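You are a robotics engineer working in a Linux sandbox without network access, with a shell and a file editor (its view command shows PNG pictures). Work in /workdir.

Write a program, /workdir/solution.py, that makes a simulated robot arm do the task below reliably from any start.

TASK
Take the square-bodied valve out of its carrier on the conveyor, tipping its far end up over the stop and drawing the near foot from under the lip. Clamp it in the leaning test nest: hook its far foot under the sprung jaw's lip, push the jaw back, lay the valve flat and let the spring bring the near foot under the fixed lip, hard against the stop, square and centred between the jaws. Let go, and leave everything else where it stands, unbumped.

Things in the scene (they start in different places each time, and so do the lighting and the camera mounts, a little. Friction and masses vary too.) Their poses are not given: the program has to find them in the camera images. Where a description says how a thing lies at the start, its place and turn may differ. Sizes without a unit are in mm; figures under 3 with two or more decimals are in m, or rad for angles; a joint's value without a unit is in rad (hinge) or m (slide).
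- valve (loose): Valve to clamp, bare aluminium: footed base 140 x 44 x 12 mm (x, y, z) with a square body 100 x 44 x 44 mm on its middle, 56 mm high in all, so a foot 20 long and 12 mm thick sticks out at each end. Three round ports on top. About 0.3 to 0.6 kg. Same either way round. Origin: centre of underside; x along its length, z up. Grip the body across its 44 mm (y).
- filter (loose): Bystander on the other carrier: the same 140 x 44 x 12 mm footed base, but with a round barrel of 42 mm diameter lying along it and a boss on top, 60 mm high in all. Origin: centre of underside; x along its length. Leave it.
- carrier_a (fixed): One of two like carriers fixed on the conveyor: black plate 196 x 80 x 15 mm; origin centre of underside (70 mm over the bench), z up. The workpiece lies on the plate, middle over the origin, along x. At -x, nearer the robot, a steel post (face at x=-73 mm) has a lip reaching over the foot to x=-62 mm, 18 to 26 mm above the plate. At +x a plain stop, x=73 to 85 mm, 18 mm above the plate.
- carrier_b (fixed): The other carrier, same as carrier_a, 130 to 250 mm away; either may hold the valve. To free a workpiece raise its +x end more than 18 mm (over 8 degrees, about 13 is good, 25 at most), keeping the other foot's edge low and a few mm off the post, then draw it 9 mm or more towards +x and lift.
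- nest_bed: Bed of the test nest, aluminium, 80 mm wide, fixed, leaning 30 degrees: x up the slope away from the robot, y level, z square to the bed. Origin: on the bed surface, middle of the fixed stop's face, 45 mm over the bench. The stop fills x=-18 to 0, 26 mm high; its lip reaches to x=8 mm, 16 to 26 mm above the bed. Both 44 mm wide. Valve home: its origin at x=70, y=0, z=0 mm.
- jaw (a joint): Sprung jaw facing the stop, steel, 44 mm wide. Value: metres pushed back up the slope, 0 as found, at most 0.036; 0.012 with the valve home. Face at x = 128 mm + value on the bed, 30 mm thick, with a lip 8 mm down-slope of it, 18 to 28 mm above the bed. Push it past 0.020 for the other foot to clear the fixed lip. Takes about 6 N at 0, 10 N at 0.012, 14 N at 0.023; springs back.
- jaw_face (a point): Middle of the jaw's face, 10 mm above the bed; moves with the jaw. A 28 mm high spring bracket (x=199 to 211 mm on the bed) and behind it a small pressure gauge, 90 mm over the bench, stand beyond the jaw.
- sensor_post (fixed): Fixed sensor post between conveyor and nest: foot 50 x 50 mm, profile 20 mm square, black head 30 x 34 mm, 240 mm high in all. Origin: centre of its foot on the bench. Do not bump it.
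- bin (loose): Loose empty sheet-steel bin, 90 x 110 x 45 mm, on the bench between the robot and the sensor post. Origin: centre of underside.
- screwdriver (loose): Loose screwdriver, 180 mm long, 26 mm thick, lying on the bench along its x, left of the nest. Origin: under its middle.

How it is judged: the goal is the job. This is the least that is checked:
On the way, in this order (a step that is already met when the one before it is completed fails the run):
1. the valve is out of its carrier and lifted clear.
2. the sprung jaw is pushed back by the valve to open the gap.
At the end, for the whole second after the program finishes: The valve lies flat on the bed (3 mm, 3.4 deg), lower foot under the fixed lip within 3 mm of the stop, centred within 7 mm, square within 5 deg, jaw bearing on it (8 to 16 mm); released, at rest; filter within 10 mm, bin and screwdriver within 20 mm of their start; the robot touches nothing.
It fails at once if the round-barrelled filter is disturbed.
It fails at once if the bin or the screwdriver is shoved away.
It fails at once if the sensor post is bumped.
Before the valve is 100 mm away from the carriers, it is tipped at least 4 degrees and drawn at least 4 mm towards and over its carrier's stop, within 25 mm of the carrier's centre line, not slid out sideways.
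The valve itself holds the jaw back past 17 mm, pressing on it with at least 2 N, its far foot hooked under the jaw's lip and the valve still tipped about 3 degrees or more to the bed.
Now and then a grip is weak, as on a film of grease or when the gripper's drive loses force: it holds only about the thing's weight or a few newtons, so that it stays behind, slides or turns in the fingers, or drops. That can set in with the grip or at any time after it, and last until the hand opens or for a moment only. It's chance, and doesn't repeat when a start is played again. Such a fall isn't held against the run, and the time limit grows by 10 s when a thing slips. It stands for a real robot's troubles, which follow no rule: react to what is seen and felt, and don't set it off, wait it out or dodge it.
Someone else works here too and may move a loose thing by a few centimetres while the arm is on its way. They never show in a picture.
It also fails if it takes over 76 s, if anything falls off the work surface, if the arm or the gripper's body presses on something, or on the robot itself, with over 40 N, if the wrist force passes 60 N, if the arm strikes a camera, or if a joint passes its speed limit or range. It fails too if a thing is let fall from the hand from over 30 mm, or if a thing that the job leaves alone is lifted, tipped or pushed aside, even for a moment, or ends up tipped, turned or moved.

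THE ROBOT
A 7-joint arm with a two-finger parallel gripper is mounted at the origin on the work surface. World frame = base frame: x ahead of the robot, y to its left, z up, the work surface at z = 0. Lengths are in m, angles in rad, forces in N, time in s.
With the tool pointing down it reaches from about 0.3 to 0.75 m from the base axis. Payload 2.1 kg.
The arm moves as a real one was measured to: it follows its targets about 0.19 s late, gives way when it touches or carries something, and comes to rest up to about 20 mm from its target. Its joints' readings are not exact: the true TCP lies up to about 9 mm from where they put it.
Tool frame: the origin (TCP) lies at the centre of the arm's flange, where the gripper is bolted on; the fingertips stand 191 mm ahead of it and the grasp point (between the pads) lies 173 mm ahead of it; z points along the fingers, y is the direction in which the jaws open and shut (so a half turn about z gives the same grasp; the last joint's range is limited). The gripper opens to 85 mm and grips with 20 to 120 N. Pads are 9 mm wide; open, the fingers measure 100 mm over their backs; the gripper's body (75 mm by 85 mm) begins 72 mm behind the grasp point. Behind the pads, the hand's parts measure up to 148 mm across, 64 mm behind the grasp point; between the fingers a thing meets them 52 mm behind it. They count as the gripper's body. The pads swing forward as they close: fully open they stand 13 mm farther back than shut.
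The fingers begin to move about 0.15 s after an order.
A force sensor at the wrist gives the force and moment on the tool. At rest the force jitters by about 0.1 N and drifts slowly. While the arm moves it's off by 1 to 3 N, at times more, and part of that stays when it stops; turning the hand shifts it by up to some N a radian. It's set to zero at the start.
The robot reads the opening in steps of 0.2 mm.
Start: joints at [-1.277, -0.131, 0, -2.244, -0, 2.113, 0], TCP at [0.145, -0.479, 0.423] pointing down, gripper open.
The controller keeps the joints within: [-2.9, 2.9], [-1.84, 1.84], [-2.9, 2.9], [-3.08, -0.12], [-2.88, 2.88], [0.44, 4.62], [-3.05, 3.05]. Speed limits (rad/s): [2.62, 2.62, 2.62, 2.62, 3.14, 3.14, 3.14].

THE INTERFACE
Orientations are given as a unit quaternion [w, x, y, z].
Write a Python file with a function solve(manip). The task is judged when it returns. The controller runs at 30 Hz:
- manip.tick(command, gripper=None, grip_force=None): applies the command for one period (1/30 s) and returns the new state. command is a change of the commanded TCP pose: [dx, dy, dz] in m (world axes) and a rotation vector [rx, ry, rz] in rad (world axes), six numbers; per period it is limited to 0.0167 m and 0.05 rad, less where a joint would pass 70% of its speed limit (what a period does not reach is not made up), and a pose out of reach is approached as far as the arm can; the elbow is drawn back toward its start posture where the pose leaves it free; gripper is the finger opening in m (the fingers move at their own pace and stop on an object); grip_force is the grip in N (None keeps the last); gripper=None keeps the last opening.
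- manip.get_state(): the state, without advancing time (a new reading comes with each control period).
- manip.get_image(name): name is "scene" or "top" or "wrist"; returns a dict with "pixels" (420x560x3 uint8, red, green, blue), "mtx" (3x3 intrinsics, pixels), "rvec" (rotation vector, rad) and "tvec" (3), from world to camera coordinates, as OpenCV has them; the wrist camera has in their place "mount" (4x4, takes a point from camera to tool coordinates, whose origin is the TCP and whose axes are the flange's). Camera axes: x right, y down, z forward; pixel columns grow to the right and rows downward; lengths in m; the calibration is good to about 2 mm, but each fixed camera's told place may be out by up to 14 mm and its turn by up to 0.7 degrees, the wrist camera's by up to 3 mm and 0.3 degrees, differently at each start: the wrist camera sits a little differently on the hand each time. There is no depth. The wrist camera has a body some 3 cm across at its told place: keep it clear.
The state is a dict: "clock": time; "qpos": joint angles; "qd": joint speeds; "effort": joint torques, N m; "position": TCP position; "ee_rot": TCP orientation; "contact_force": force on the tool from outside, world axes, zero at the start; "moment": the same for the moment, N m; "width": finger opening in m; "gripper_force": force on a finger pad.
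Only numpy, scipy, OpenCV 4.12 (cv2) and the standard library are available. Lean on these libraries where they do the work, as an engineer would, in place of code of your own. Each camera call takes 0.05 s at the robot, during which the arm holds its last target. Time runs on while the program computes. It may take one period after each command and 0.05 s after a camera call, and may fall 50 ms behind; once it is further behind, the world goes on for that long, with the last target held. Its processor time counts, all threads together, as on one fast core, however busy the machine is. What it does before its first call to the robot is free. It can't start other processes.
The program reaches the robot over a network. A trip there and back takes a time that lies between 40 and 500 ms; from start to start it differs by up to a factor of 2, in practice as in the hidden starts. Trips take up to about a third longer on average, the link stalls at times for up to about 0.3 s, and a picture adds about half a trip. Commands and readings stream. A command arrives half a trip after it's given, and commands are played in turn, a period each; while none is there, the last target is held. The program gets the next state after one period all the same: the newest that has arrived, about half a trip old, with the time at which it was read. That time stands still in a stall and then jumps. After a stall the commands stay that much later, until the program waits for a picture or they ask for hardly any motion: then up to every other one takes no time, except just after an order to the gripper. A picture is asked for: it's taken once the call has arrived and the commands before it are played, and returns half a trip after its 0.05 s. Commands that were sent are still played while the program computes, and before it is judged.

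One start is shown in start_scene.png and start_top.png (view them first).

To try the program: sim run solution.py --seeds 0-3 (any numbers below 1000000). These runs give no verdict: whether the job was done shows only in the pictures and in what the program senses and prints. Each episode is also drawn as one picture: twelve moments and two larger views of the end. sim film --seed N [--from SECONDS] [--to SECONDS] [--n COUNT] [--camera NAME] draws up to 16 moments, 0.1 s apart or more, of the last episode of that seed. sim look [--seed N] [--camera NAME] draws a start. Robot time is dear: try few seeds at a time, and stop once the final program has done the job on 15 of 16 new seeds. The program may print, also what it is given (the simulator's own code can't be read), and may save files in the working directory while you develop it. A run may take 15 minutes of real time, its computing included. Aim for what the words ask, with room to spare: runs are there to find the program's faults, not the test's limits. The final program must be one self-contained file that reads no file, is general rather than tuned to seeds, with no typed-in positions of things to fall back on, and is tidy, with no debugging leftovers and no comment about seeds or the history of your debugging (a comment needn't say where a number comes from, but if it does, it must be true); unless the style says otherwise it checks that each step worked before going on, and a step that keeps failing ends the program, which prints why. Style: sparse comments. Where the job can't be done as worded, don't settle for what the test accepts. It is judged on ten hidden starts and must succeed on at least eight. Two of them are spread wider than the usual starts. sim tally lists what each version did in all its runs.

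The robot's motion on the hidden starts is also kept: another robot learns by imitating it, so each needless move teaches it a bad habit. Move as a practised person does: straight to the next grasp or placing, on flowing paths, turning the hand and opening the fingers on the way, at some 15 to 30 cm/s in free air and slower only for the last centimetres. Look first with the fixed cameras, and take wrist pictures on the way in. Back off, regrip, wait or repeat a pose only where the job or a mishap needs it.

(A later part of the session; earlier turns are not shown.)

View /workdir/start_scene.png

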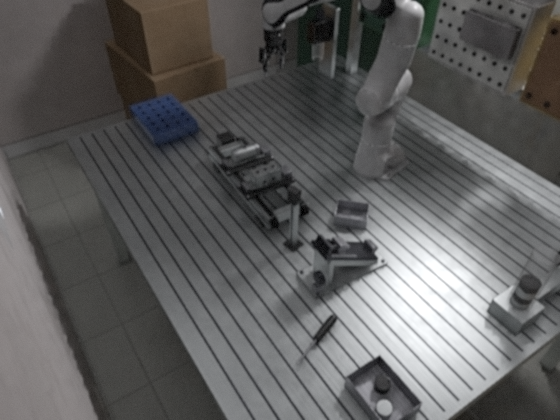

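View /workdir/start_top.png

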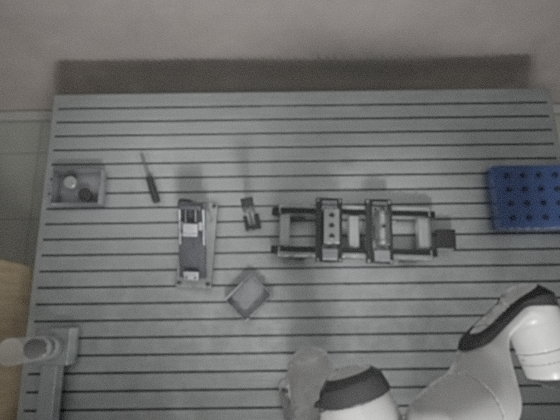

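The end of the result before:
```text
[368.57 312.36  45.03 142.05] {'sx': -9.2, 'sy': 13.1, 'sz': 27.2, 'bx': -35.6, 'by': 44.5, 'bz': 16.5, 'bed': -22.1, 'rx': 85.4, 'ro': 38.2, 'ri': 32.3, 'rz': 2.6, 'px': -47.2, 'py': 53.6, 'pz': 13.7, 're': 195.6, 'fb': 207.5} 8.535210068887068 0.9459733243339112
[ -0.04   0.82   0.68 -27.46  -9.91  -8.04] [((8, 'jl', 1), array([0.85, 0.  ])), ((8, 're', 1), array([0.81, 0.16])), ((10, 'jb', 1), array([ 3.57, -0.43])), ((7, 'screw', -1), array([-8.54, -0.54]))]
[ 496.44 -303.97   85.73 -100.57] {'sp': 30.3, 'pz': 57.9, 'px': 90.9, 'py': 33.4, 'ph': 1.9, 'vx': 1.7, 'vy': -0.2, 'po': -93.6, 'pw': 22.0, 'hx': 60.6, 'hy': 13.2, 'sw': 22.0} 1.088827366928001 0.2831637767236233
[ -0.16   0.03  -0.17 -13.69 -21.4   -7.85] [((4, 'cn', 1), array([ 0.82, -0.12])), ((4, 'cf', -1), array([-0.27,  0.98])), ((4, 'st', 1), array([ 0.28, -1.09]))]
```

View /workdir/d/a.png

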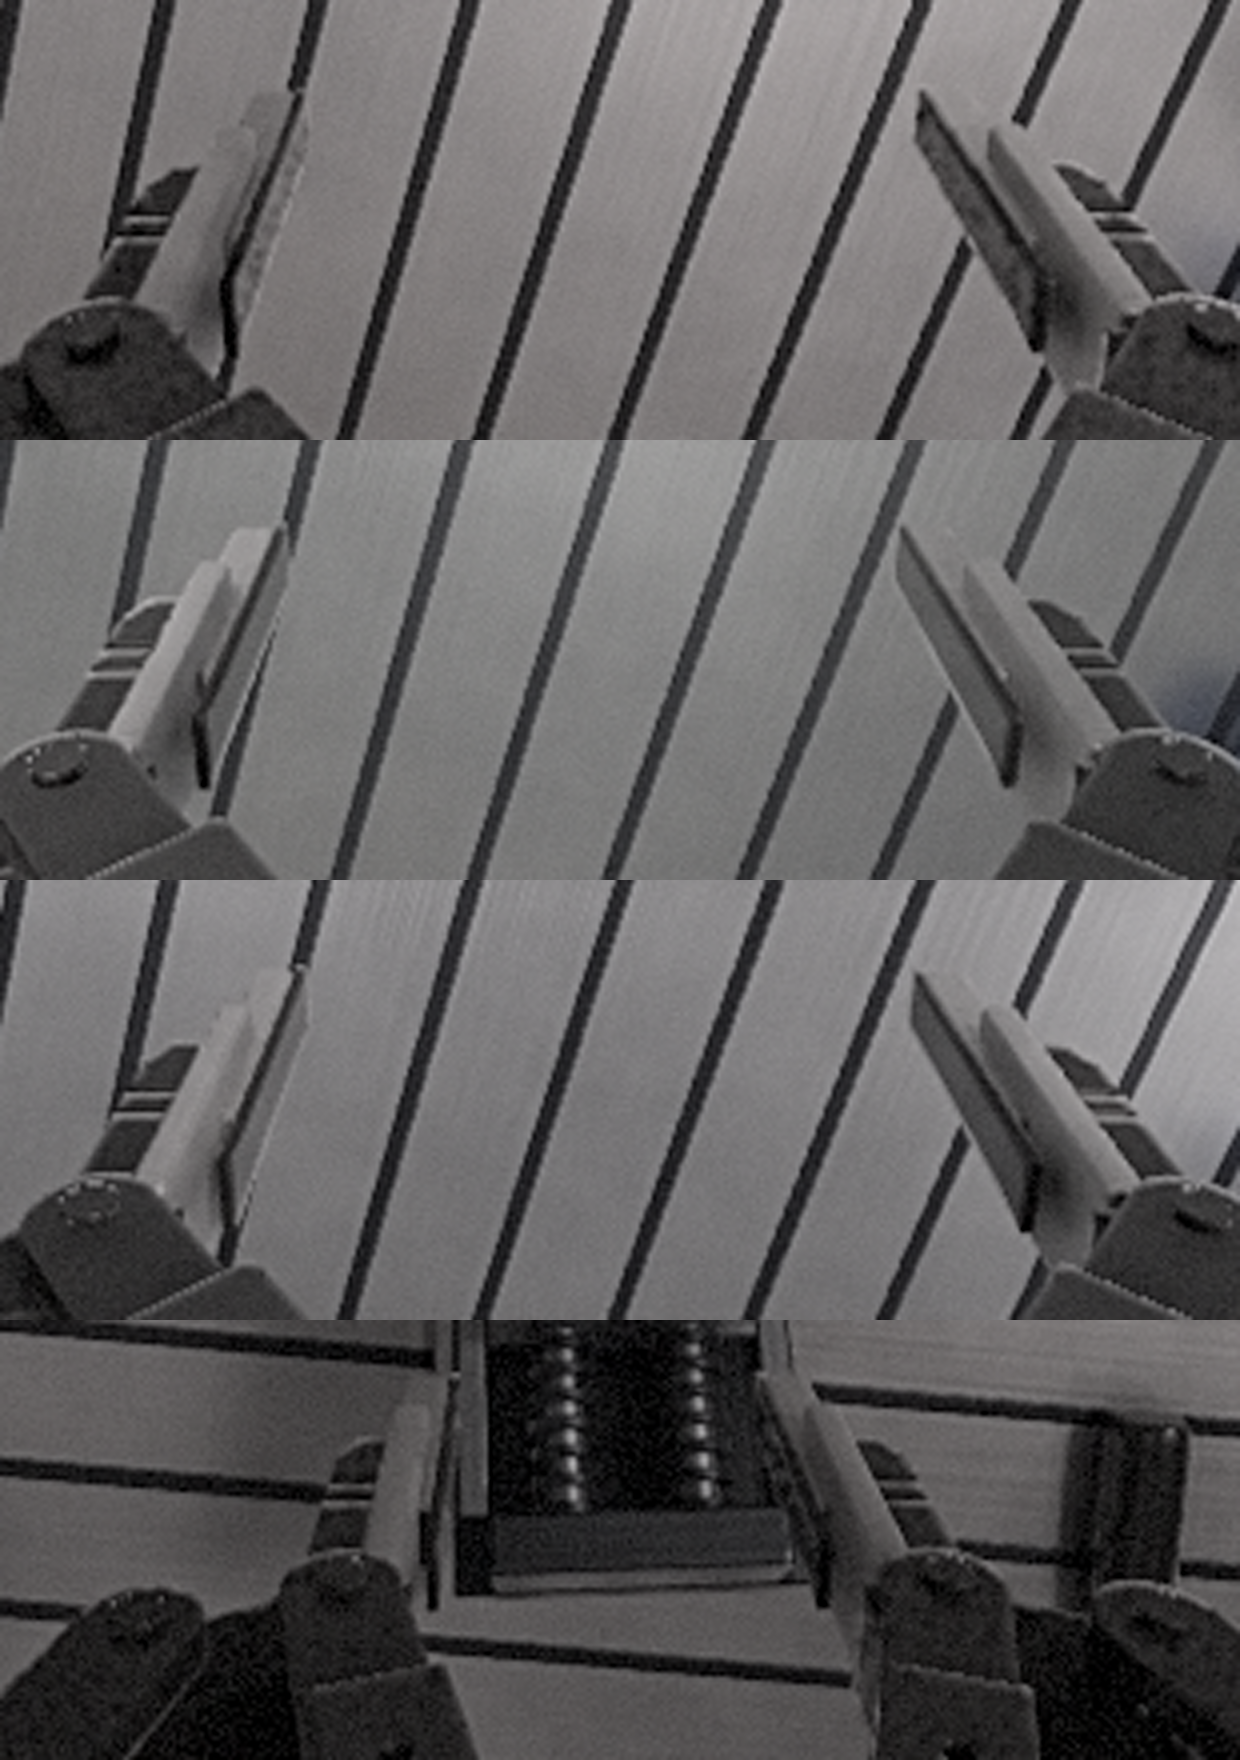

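```bash
cd /workdir; cat > p1_vision.py <<'E'
"""Take the valve out of its carrier and clamp it in the leaning test nest."""
from collections import deque

import cv2
import numpy as np
from scipy.interpolate import CubicSpline
from scipy.ndimage import gaussian_filter1d
from scipy.spatial.transform import Rotation, Slerp

cv2.setNumThreads(1)
MM = 1e-3
DEG = np.pi / 180
DT = 1 / 30
LEAN = 30 * DEG
PLATE_Z = 85 * MM
NEST_Z = 45 * MM


class Failure(Exception):
    """The job cannot go on."""


class Mishap(Exception):
    """A step went wrong; it may be tried again."""


# ---------------------------------------------------------------- geometry

def pose(x=0.0, y=0.0, z=0.0, yaw=0.0, pitch=0.0, roll=0.0):
    """4x4 pose; a positive pitch raises the +x end."""
    T = np.eye(4)
    T[:3, :3] = Rotation.from_euler('ZYX', [yaw, -pitch, roll]).as_matrix()
    T[:3, 3] = x, y, z
    return T


def inv(T):
    return np.linalg.inv(T)


def apply(T, p):
    return np.asarray(p) @ T[:3, :3].T + T[:3, 3]


def angles(T):
    yaw, pitch, roll = Rotation.from_matrix(T[:3, :3]).as_euler('ZYX')
    return yaw, -pitch, roll


def minus(A, B):
    """Shift and rotation vector that take B to A."""
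    return np.r_[A[:3, 3] - B[:3, 3], Rotation.from_matrix(A[:3, :3] @ B[:3, :3].T).as_rotvec()]


def plus(T, d):
    out = np.eye(4)
    out[:3, :3] = Rotation.from_rotvec(d[3:]).as_matrix() @ T[:3, :3]
    out[:3, 3] = T[:3, 3] + d[:3]
    return out


def span(half, step):
    n = int(round(half / step))
    return np.arange(-n, n + 1) * step


def grid(x, y, z):
    return np.stack(np.meshgrid(x, y, z), -1).reshape(-1, 3)


# ---------------------------------------------------------------- edge models (mm)

class Model:
    """Edge samples of a thing; shade is +1 where the inside is the brighter side, 0 if unknown."""

    def __init__(self, *parts):
        self.rows = [r for p in parts for r in p.rows]
        self.boxes = [b for p in parts for b in p.boxes]

    def add(self, points, along, inward, shade, weight, T):
        ones = np.ones((len(points), 1))
        R = T[:3, :3].T
        self.rows.append(np.hstack([apply(T, points * MM), ones * along @ R, ones * inward @ R,
                                    ones * shade, ones * weight]))

    def rect(self, x, y, z, shade=0, weight=1.0, sides='xXyY', T=np.eye(4)):
        for side in sides:
            k = 'xy'.index(side.lower())
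            lo, hi = (y, x)[k]
            n = max(2, int((hi - lo) / 5))
            points = np.full((n, 3), float(z))
            points[:, k] = (x, y)[k][side.isupper()]
            points[:, 1 - k] = lo + (np.arange(n) + 0.5) / n * (hi - lo)
            inward = np.eye(3)[k] * (-1 if side.isupper() else 1)
            self.add(points, np.eye(3)[1 - k], inward, shade, weight, T)

    def disc(self, x, y, z, radius, shade, weight=1.0, T=np.eye(4)):
        a = np.arange(12) * np.pi / 6
        out = np.c_[np.cos(a), np.sin(a), 0 * a]
        self.add(np.array([x, y, z]) + radius * out, np.cross([0, 0, 1], out), -out, shade, weight, T)

    def box(self, x, y, z):
        self.boxes.append(np.array([x, y, z]).T * MM)

    def seen_from(self, eye):
        """The samples that the thing itself does not hide from eye."""
        rows = np.vstack(self.rows)
        ray = eye - rows[:, :3] + 1e-12
        for lo, hi in self.boxes:
            a, b = (lo + 0.6 * MM - rows[:, :3]) / ray, (hi - 0.6 * MM - rows[:, :3]) / ray
            free = np.maximum(np.minimum(a, b).max(1), 0) > np.maximum(a, b).min(1)
            rows, ray = rows[free], ray[free]
        return rows


def valve_model():
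    m = Model()
    m.box((-70, 70), (-22, 22), (0, 12))
    m.box((-50, 50), (-22, 22), (0, 56))
    m.rect((-50, 50), (-22, 22), 56, weight=0.6)
    m.rect((-70, -50), (-22, 22), 12, weight=0.6, sides='xyY')
    m.rect((50, 70), (-22, 22), 12, weight=0.6, sides='XyY')
    for x in (-30, 0, 30):
        m.disc(x, 0, 57.3, 6.6, -1, 2.5)
    for x in (-60, 60):
        for y in (-13, 13):
            m.disc(x, y, 12.4, 3.3, -1, 0.7)
    return m


def carrier_model():
    """Origin on top of the plate, where the workpiece's origin lies."""
    m = Model()
    m.box((-93, -62), (-22, 22), (18, 26))
    m.box((-93, -73), (-22, 22), (0, 26))
    m.box((73, 85), (-22, 22), (0, 18))
    m.box((-70, 70), (-22, 22), (0, 12))
    m.box((-50, 50), (-22, 22), (0, 56))
    m.rect((-98, 98), (-40, 40), 0, -1, 0.6)
    m.rect((-93, -62), (-22, 22), 26, 1, sides='yY')
    m.rect((73, 85), (-22, 22), 18, 1, sides='XyY')
    for x in (-91, 91):
        for y in (-33, 33):
            m.disc(x, y, 1.8, 5, 1)
    return m


def nest_model():
    m = Model()
    bench = inv(pose(z=NEST_Z, pitch=LEAN))
    m.box((-22, 215), (-40, 40), (-12, 0))
    m.box((-18, 0), (-22, 22), (0, 26))
    m.box((-18, 8), (-22, 22), (16, 26))
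    m.box((128, 158), (-22, 22), (0, 28))
    m.box((120, 158), (-22, 22), (18, 28))
    m.box((199, 211), (-38, 38), (0, 28))
    m.rect((-22, 85), (-40, 40), 0, sides='xyY')
    m.rect((85, 199), (-40, 40), 0, weight=0.5, sides='yY')
    m.rect((-18, 8), (-22, 22), 26, 1, 1.5, sides='XyY')
    m.rect((120, 158), (-22, 22), 28, 1, 1.5)
    m.rect((199, 211), (-38, 38), 28, weight=0.5, sides='X')
    m.rect((-47, 219), (-54, 54), 13, weight=0.3, sides='xyY', T=bench)
    for s in (-1, 1):
        m.rect((85, 196), (35 * s - 3, 35 * s + 3), 4, 1, 0.5, sides='x' + ('y' if s > 0 else 'Y'))
        m.disc(-9, 13 * s, 27, 3.5, -1, 1.5)
        m.disc(-36, 44.5 * s, 16.5, 6, -1, 1.5, T=bench)
        m.disc(208, 44.5 * s, 16.5, 6, -1, T=bench)
    return m


def hand_boxes(width):
    m = Model()
    half = width / 2 / MM
    m.box((-38, 38), (-42, 42), (0, 90))
    for s in (-1, 1):
        m.box((-12, 12), (s * half, s * (half + 12)), (120, 190 - 0.13 * half))
        m.box((-18, 18), (s * (half + 1), s * (half + 32)), (60, 142 - 0.3 * half))
        m.box((-20, 20), (s * 12, s * (half + 10)), (60, 118))
    return m.boxes


VALVE, CARRIER, NEST = valve_model(), carrier_model(), nest_model()


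# ---------------------------------------------------------------- vision

class View:
    """A picture and the pose of its camera, in which edge models can be sought."""

    def __init__(self, image, tool=None):
        self.K = image['mtx']
        if tool is None:
            self.to_cam = plus(np.eye(4), np.r_[np.ravel(image['tvec']), np.ravel(image['rvec'])])
        else:
            self.to_cam = inv(tool @ image['mount'])
        self.tool = tool
        grey = cv2.GaussianBlur(image['pixels'].astype(np.float32).mean(2), (0, 0), 0.8)
        self.grad = np.dstack([cv2.Sobel(grey, cv2.CV_32F, 1, 0), cv2.Sobel(grey, cv2.CV_32F, 0, 1)]) / 8
        self.floor = 0.035 * (cv2.blur(grey, (15, 15)) + 25)
        self.clear = np.zeros(grey.shape, np.float32)
        self.clear[3:-3, 3:-3] = 1
        self.fields = {}

    def project(self, p):
        p = apply(self.to_cam, p) @ self.K.T
        return p[..., :2] / np.maximum(p[..., 2:], 0.01)

    def hide(self, T, boxes):
        for box in boxes:
            hull = cv2.convexHull(self.project(apply(T, grid(*box.T))).astype(np.int32))
            cv2.fillConvexPoly(self.clear, hull, 0)
            cv2.polylines(self.clear, [hull], True, 0, 7)
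        self.fields = {}

    def field(self, blur):
        """Edge directions, signed and unsigned, with their contrast levelled."""
        if blur not in self.fields:
            gx, gy = self.grad[..., 0], self.grad[..., 1]
            power = gx * gx + gy * gy + 1e-6
            gain = self.clear / (power + self.floor ** 2)
            size = np.sqrt(power)
            f = np.dstack([gx * size, gy * size, gx * gx - gy * gy, 2 * gx * gy]) * gain[..., None]
            self.fields[blur] = cv2.GaussianBlur(f, (0, 0), blur) if blur else f
        return self.fields[blur]

    def edges(self, model, T):
        """World points, pixels, inward image normals, shades and weights of the model at T."""
        rows = model.seen_from(inv(self.to_cam @ T)[:3, 3])
        p = apply(T, rows[:, :3])
        uv = self.project(p)
        along = self.project(p + MM * rows[:, 3:6] @ T[:3, :3].T) - uv
        inward = self.project(p + MM * rows[:, 6:9] @ T[:3, :3].T) - uv
        n = along[:, ::-1] * [1, -1] / (np.linalg.norm(along, axis=1, keepdims=True) + 1e-9)
        n *= np.sign((n * inward).sum(1, keepdims=True))
        return p, uv, n, rows[:, 9], rows[:, 10]

    @staticmethod
    def sample(image, uv):
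        return cv2.remap(image, uv.astype(np.float32), None, cv2.INTER_LINEAR)

    def scores(self, model, T, shifts=np.zeros((1, 3)), blur=0, skip=1):
        """Agreement with the picture (at most 1) of the model at T moved by each shift."""
        p, _, n, shade, w = (a[::skip] for a in self.edges(model, T))
        P = self.K @ self.to_cam[:3]
        a, b = (p @ P[:, :3].T + P[:, 3]).astype(np.float32), (shifts @ P[:, :3].T).astype(np.float32)
        depth = np.maximum(a[:, 2] + b[:, 2:], 0.01)
        uv = np.dstack([(a[:, 0] + b[:, :1]) / depth, (a[:, 1] + b[:, 1:2]) / depth])
        unsigned = np.c_[n[:, 0] ** 2 - n[:, 1] ** 2, 2 * n[:, 0] * n[:, 1]] * (shade == 0)[:, None]
        wanted = (np.c_[n * shade[:, None], unsigned] * w[:, None]).astype(np.float32)
        total = self.sample(self.field(blur), uv).reshape(len(b), -1) @ wanted.ravel()
        return total / np.maximum(self.sample(self.clear, uv) @ w, 0.3 * w.sum())

    def score(self, model, T):
        return self.scores(model, T)[0]

    def scan(self, model, poses, shifts, blur, keep=3, apart=0.012, skip=2):
        """The best few distinct poses among poses x shifts."""
        table = np.array([self.scores(model, T, shifts, blur, skip) for T in poses])
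        places = np.array([T[:3, 3] for T in poses])[:, None] + shifts
        found = []
        for _ in range(keep):
            i, j = np.unravel_index(table.argmax(), table.shape)
            found.append(plus(poses[i], np.r_[shifts[j], 0, 0, 0]))
            table[np.linalg.norm(places - places[i, j], axis=2) < apart] = -1
        return found

    def refine(self, model, T, sigma, axes=np.eye(3), reaches=(5, 4, 3, 2, 2, 1.5)):
        """Fit the edges. sigma: how far the start may be off, along and about axes."""
        start = T
        info = np.kron(np.eye(2), axes) / np.asarray(sigma)
        info = info @ info.T
        for reach in reaches:
            p, uv, n, shade, w = self.edges(model, T)
            steps = span(reach + 0.5, 0.25)
            line = uv[:, None] + steps[:, None] * n[:, None]
            g = (self.sample(self.grad, line) * n[:, None]).sum(2)
            g = np.where(shade[:, None] == 0, np.abs(g), g * shade[:, None]) * self.sample(self.clear, line)
            peaks = (g[:, 1:-1] >= g[:, :-2]) & (g[:, 1:-1] > g[:, 2:])
            merit = peaks * np.maximum(g[:, 1:-1], 0) * np.exp(-0.5 * (steps[1:-1] / reach) ** 2)
            k, rows = merit.argmax(1) + 1, np.arange(len(p))
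            offset, best = steps[k], merit.max(1)
            best = np.where(best > 0, g[rows, k], 0) ** 2
            w = w * best / (best + self.sample(self.floor, uv[None])[0] ** 2 + 1e-9)
            J = np.stack([((self.project(apply(plus(T, d) @ inv(T), p)) - uv) * n).sum(1) / 1e-4
                          for d in np.eye(6) * 1e-4], 1)
            d = np.zeros(6)
            for _ in range(3):
                robust = w / (1 + ((offset - J @ d) / (0.35 * reach)) ** 2) ** 2
                d = np.linalg.solve(J.T * robust @ J + info, J.T * robust @ offset - info @ minus(T, start))
            T = plus(T, d)
        return T

    def best(self, model, starts, sigma, **options):
        fits = [self.refine(model, T, sigma, **options) for T in starts]
        return max(((self.score(model, T), T) for T in fits), key=lambda f: f[0])


UPRIGHT = (0.02, 0.02, 1e-4, 1e-4, 1e-4, 0.1)
NEARLY_UPRIGHT = (0.02, 0.02, 0.007, 0.015, 0.015, 0.1)


def turned(T, turns):
    return [plus(T, np.r_[0, 0, 0, 0, 0, a]) for a in turns]


def search_bench(view, model, z, pitch, turns, keep):
    """Seek a thing of known height and lean anywhere in front of the robot."""
    tile = grid(span(0.16, 0.008), span(0.10, 0.008), [0])
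    poses = [pose(0.46, y, z, a, pitch) for y in span(0.42, 0.21) for a in turns]
    rough = view.scan(model, poses, tile, 1.3, keep, apart=0.03, skip=3)
    near = grid(span(0.012, 0.003), span(0.006, 0.003), [0])
    starts = [view.scan(model, turned(T, span(4 * DEG, 2 * DEG)), near, 0, 1)[0] for T in rough]
    return view.best(model, starts, UPRIGHT, reaches=(2, 1.5, 1))


def search_near(view, model, guess, reach=0.04):
    shifts = grid(span(reach, 0.004), span(reach, 0.004), [0])
    starts = view.scan(model, turned(guess, span(6 * DEG, 3 * DEG)), shifts, 2.5)
    return view.best(model, starts, NEARLY_UPRIGHT)
E
cat > vis.py <<'E'
import cv2,numpy as np
def draw(im,view,items,S=3,pad=20,size=None):
    o=cv2.resize((255*(im['pixels'][:,:,::-1]/255.)**.7*(.6+.4*view.clear[...,None])).astype('u1'),None,fx=S,fy=S,interpolation=cv2.INTER_CUBIC);U=[]
    for (m,T),c in zip(items,[(0,0,255),(0,255,0),(255,128,0)]):
        uv=view.edges(m,T)[1];U.append(uv)
        for p in uv: cv2.circle(o,tuple(np.round(((p+.5)*S-.5)*16).astype(int).tolist()),16,c,-1,cv2.LINE_AA,4)
    if size is None: return o
    U=np.vstack(U);c=(U.min(0)+U.max(0))/2*S
    return cv2.getRectSubPix(o,size,(float(round(c[0]))+.5,float(round(c[1]))+.5))
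def sheet(fn,I,n):
    I=list(I)
    while len(I)%n:I.append(I[0]*0)
    cv2.imwrite(fn,np.vstack([np.hstack(I[i:i+n]) for i in range(0,len(I),n)]))
E
cat > t1.py <<'E'
import pickle,time
from p1_vision import *
from vis import *
np.set_printoptions(precision=1,suppress=True)
o=pickle.load(open('d/ex1.pkl','rb'))
def fmt(T): return np.r_[T[:3,3],angles(T)]*1e3
LOADED=Model(VALVE,CARRIER);I=[]
for s in range(1,32):
    im=dict(o['top']); 
    if s>1: im['pixels']=cv2.imread(f'looks/top_{s}.png')[:,:,::-1]
    t=time.process_time();v=View(im)
    a,V=search_bench(v,LOADED,PLATE_Z,0,span(30*DEG,5*DEG),8);b,N=search_bench(v,NEST,NEST_Z,LEAN,span(35*DEG,5*DEG),8)
    print(s,'%.2f %.2f'%(a,b),fmt(V),fmt(N),'ports %.2f'%v.score(VALVE,V),'%.2f s'%(time.process_time()-t))
    I+=[draw(im,v,[(LOADED,V)],size=(150,280)),draw(im,v,[(NEST,N)],size=(170,280))]
    if s==1:V0,N0=V,N
sheet('d/a.png',[np.hstack(I[i:i+2]) for i in range(0,len(I),2)],6);I=[]
for i,(im,_,s,_) in enumerate(o['ims']):
    T=np.eye(4);T[:3,:3]=Rotation.from_quat(s['ee_rot'],scalar_first=True).as_matrix();T[:3,3]=s['position']
    t=time.process_time();v=View(im,T);v.hide(T,hand_boxes(s['width']));m=LOADED if i<5 else NEST
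    a,X=search_near(v,m,V0 if i<5 else N0);print(i,'%.2f'%a,fmt(X),'%.2f s'%(time.process_time()-t));I.append(draw(im,v,[(m,X)],size=(470,1000)))
sheet('d/b.png',[I[k] for k in(0,1,3,4,6,8,9,10)],4)
E
OMP_NUM_THREADS=1 python3 t1.py
```

View /workdir/d/a.png

View /workdir/d/b.png

```text
1 0.55 0.70 [ 500.6 -304.3   85.  -125.1   -0.     0. ] [378.8 311.   45.  119.4 523.6  -0. ] ports 0.74 0.44 s
2 0.47 0.68 [ 565.8 -295.1   85.   -39.6   -0.    -0. ] [465.8 347.3  45.   52.2 523.6   0. ] ports 0.71 0.44 s
3 0.56 0.66 [ 470.8 -186.4   85.   -85.3   -0.     0. ] [505.9 218.5  45.  143.8 523.6   0. ] ports 0.66 0.44 s
4 0.58 0.57 [ 509.5  -81.    85.  -203.7   -0.     0. ] [480.2 370.3  45.  -34.4 523.6  -0. ] ports 0.70 0.44 s
5 0.53 0.72 [ 593.9 -242.9   85.     4.1   -0.     0. ] [432.9 360.   45.  216.2 523.6   0. ] ports 0.71 0.43 s
6 0.54 0.60 [ 492.  -292.9   85.   -93.    -0.     0. ] [399.1 322.3  45.  148.5 523.6  -0. ] ports 0.68 0.44 s
7 0.65 0.69 [ 504.5  -75.8   85.  -193.4   -0.     0. ] [ 419.8  364.3   45.  -261.6  523.6   -0. ] ports 0.74 0.45 s
8 0.60 0.68 [ 573.7 -107.5   85.   114.9   -0.     0. ] [ 447.7  313.8   45.  -105.2  523.6    0. ] ports 0.70 0.44 s
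9 0.61 0.64 [ 565.4 -331.8   85.    86.6    0.    -0. ] [471.  322.9  45.  265.1 523.6  -0. ] ports 0.69 0.44 s
10 0.64 0.52 [ 561.3 -185.8   85.  -142.6   -0.    -0. ] [503.6 250.1  45.   39.8 523.6  -0. ] ports 0.72 0.43 s
11 0.60 0.62 [ 534.   -70.2   85.  -183.5   -0.     0. ] [458.4 347.7  45.  -76.6 523.6   0. ] ports 0.71 0.44 s
12 0.57 0.70 [ 491.1 -214.7   85.   -34.3   -0.    -0. ] [445.9 420.2  45.  -95.2 523.6  -0. ] ports 0.69 0.44 s
13 0.51 0.67 [ 506.3 -257.3   85.   -87.8   -0.     0. ] [446.6 363.   45.  167.  523.6   0. ] ports 0.70 0.44 s
14 0.57 0.72 [499.  -72.4  85.   38.8   0.   -0. ] [462.8 361.4  45.  100.1 523.6   0. ] ports 0.67 0.43 s
15 0.52 0.66 [ 483.7 -168.4   85.  -161.6   -0.    -0. ] [444.5 262.2  45.  127.7 523.6   0. ] ports 0.66 0.44 s
16 0.51 0.69 [ 407.3 -300.5   85.  -148.5    0.     0. ] [ 364.7  317.7   45.  -201.1  523.6    0. ] ports 0.65 0.44 s
17 0.62 0.66 [ 594.  -157.7   85.   -78.8    0.     0. ] [501.8 286.5  45.  230.6 523.6   0. ] ports 0.74 0.45 s
18 0.66 0.52 [ 532.4 -135.3   85.  -236.4   -0.    -0. ] [520.1 307.6  45.  126.3 523.6   0. ] ports 0.74 0.45 s
19 0.62 0.69 [ 473.1  -62.5   85.  -105.    -0.    -0. ] [342.7 363.   45.  193.7 523.6   0. ] ports 0.69 0.45 s
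20 0.58 0.64 [ 538.2 -344.6   85.    87.2    0.     0. ] [410.5 266.1  45.  263.  523.6   0. ] ports 0.66 0.45 s
21 0.21 0.56 [ 593.  -435.2   85.  -613.1    0.    -0. ] [508.7 293.5  45.   91.1 523.6  -0. ] ports 0.23 0.46 s
22 0.58 0.70 [ 591.9 -125.7   85.   -64.4   -0.    -0. ] [511.6 247.7  45.   71.6 523.6  -0. ] ports 0.72 0.45 s
23 0.57 0.72 [ 573.2 -281.2   85.  -108.    -0.     0. ] [509.1 322.   45.  262.4 523.6  -0. ] ports 0.70 0.44 s
24 0.59 0.70 [ 602.6 -366.4   85.   -48.1   -0.     0. ] [ 550.7  268.2   45.  -170.8  523.6    0. ] ports 0.76 0.44 s
25 0.52 0.62 [ 446.3 -161.2   85.   -60.9   -0.    -0. ] [355.1 305.8  45.   56.1 523.6   0. ] ports 0.68 0.44 s
26 0.56 0.49 [ 492.6 -177.9   85.    -8.7   -0.     0. ] [477.1 262.5  45.  234.3 523.6   0. ] ports 0.71 0.44 s
27 0.50 0.69 [ 468.  -230.6   85.   -75.7   -0.     0. ] [429.1 306.1  45.  169.5 523.6   0. ] ports 0.62 0.45 s
28 0.55 0.68 [ 439.9 -230.7   85.  -220.8   -0.     0. ] [ 386.5  347.3   45.  -220.5  523.6    0. ] ports 0.71 0.45 s
29 0.60 0.72 [ 599.  -223.1   85.  -178.2    0.    -0. ] [567.9 234.8  45.   84.7 523.6  -0. ] ports 0.71 0.45 s
30 0.63 0.71 [ 492.4 -286.    85.     6.8   -0.    -0. ] [441.4 292.1  45.   14.4 523.6   0. ] ports 0.69 0.45 s
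31 0.58 0.62 [480.1 -86.3  85.   55.4  -0.   -0. ] [343.2 374.6  45.  205.3 523.6   0. ] ports 0.64 0.46 s
0 0.81 [ 499.  -312.    87.6 -100.7   -7.5  -20.3] 0.05 s
1 0.82 [ 499.7 -310.3   88.3  -96.4   -2.   -16.6] 0.05 s
2 0.82 [ 501.2 -310.7   86.1 -101.9  -12.9  -10.7] 0.05 s
3 0.85 [ 498.1 -310.    87.1  -96.4   -4.6  -24.7] 0.05 s
4 0.83 [ 499.4 -311.2   87.5 -100.    -3.6  -20.2] 0.05 s
5 0.83 [380.  305.3  47.  145.1 540.3 -13.5] 0.05 s
6 0.83 [377.9 308.3  47.9 152.4 543.6 -11.1] 0.05 s
7 0.88 [377.  310.5  48.8 152.9 544.   -8.2] 0.05 s
8 0.79 [374.9 311.8  48.7 149.9 535.8 -11.9] 0.05 s
9 0.79 [377.6 311.4  50.5 152.5 545.7  -0.7] 0.05 s
10 0.85 [376.  308.9  49.4 151.6 551.1 -12.1] 0.05 s
11 0.80 [378.4 304.7  45.9 150.1 541.  -13.4] 0.05 s
12 0.79 [378.4 304.7  45.5 148.3 540.1 -12.4] 0.05 s
```

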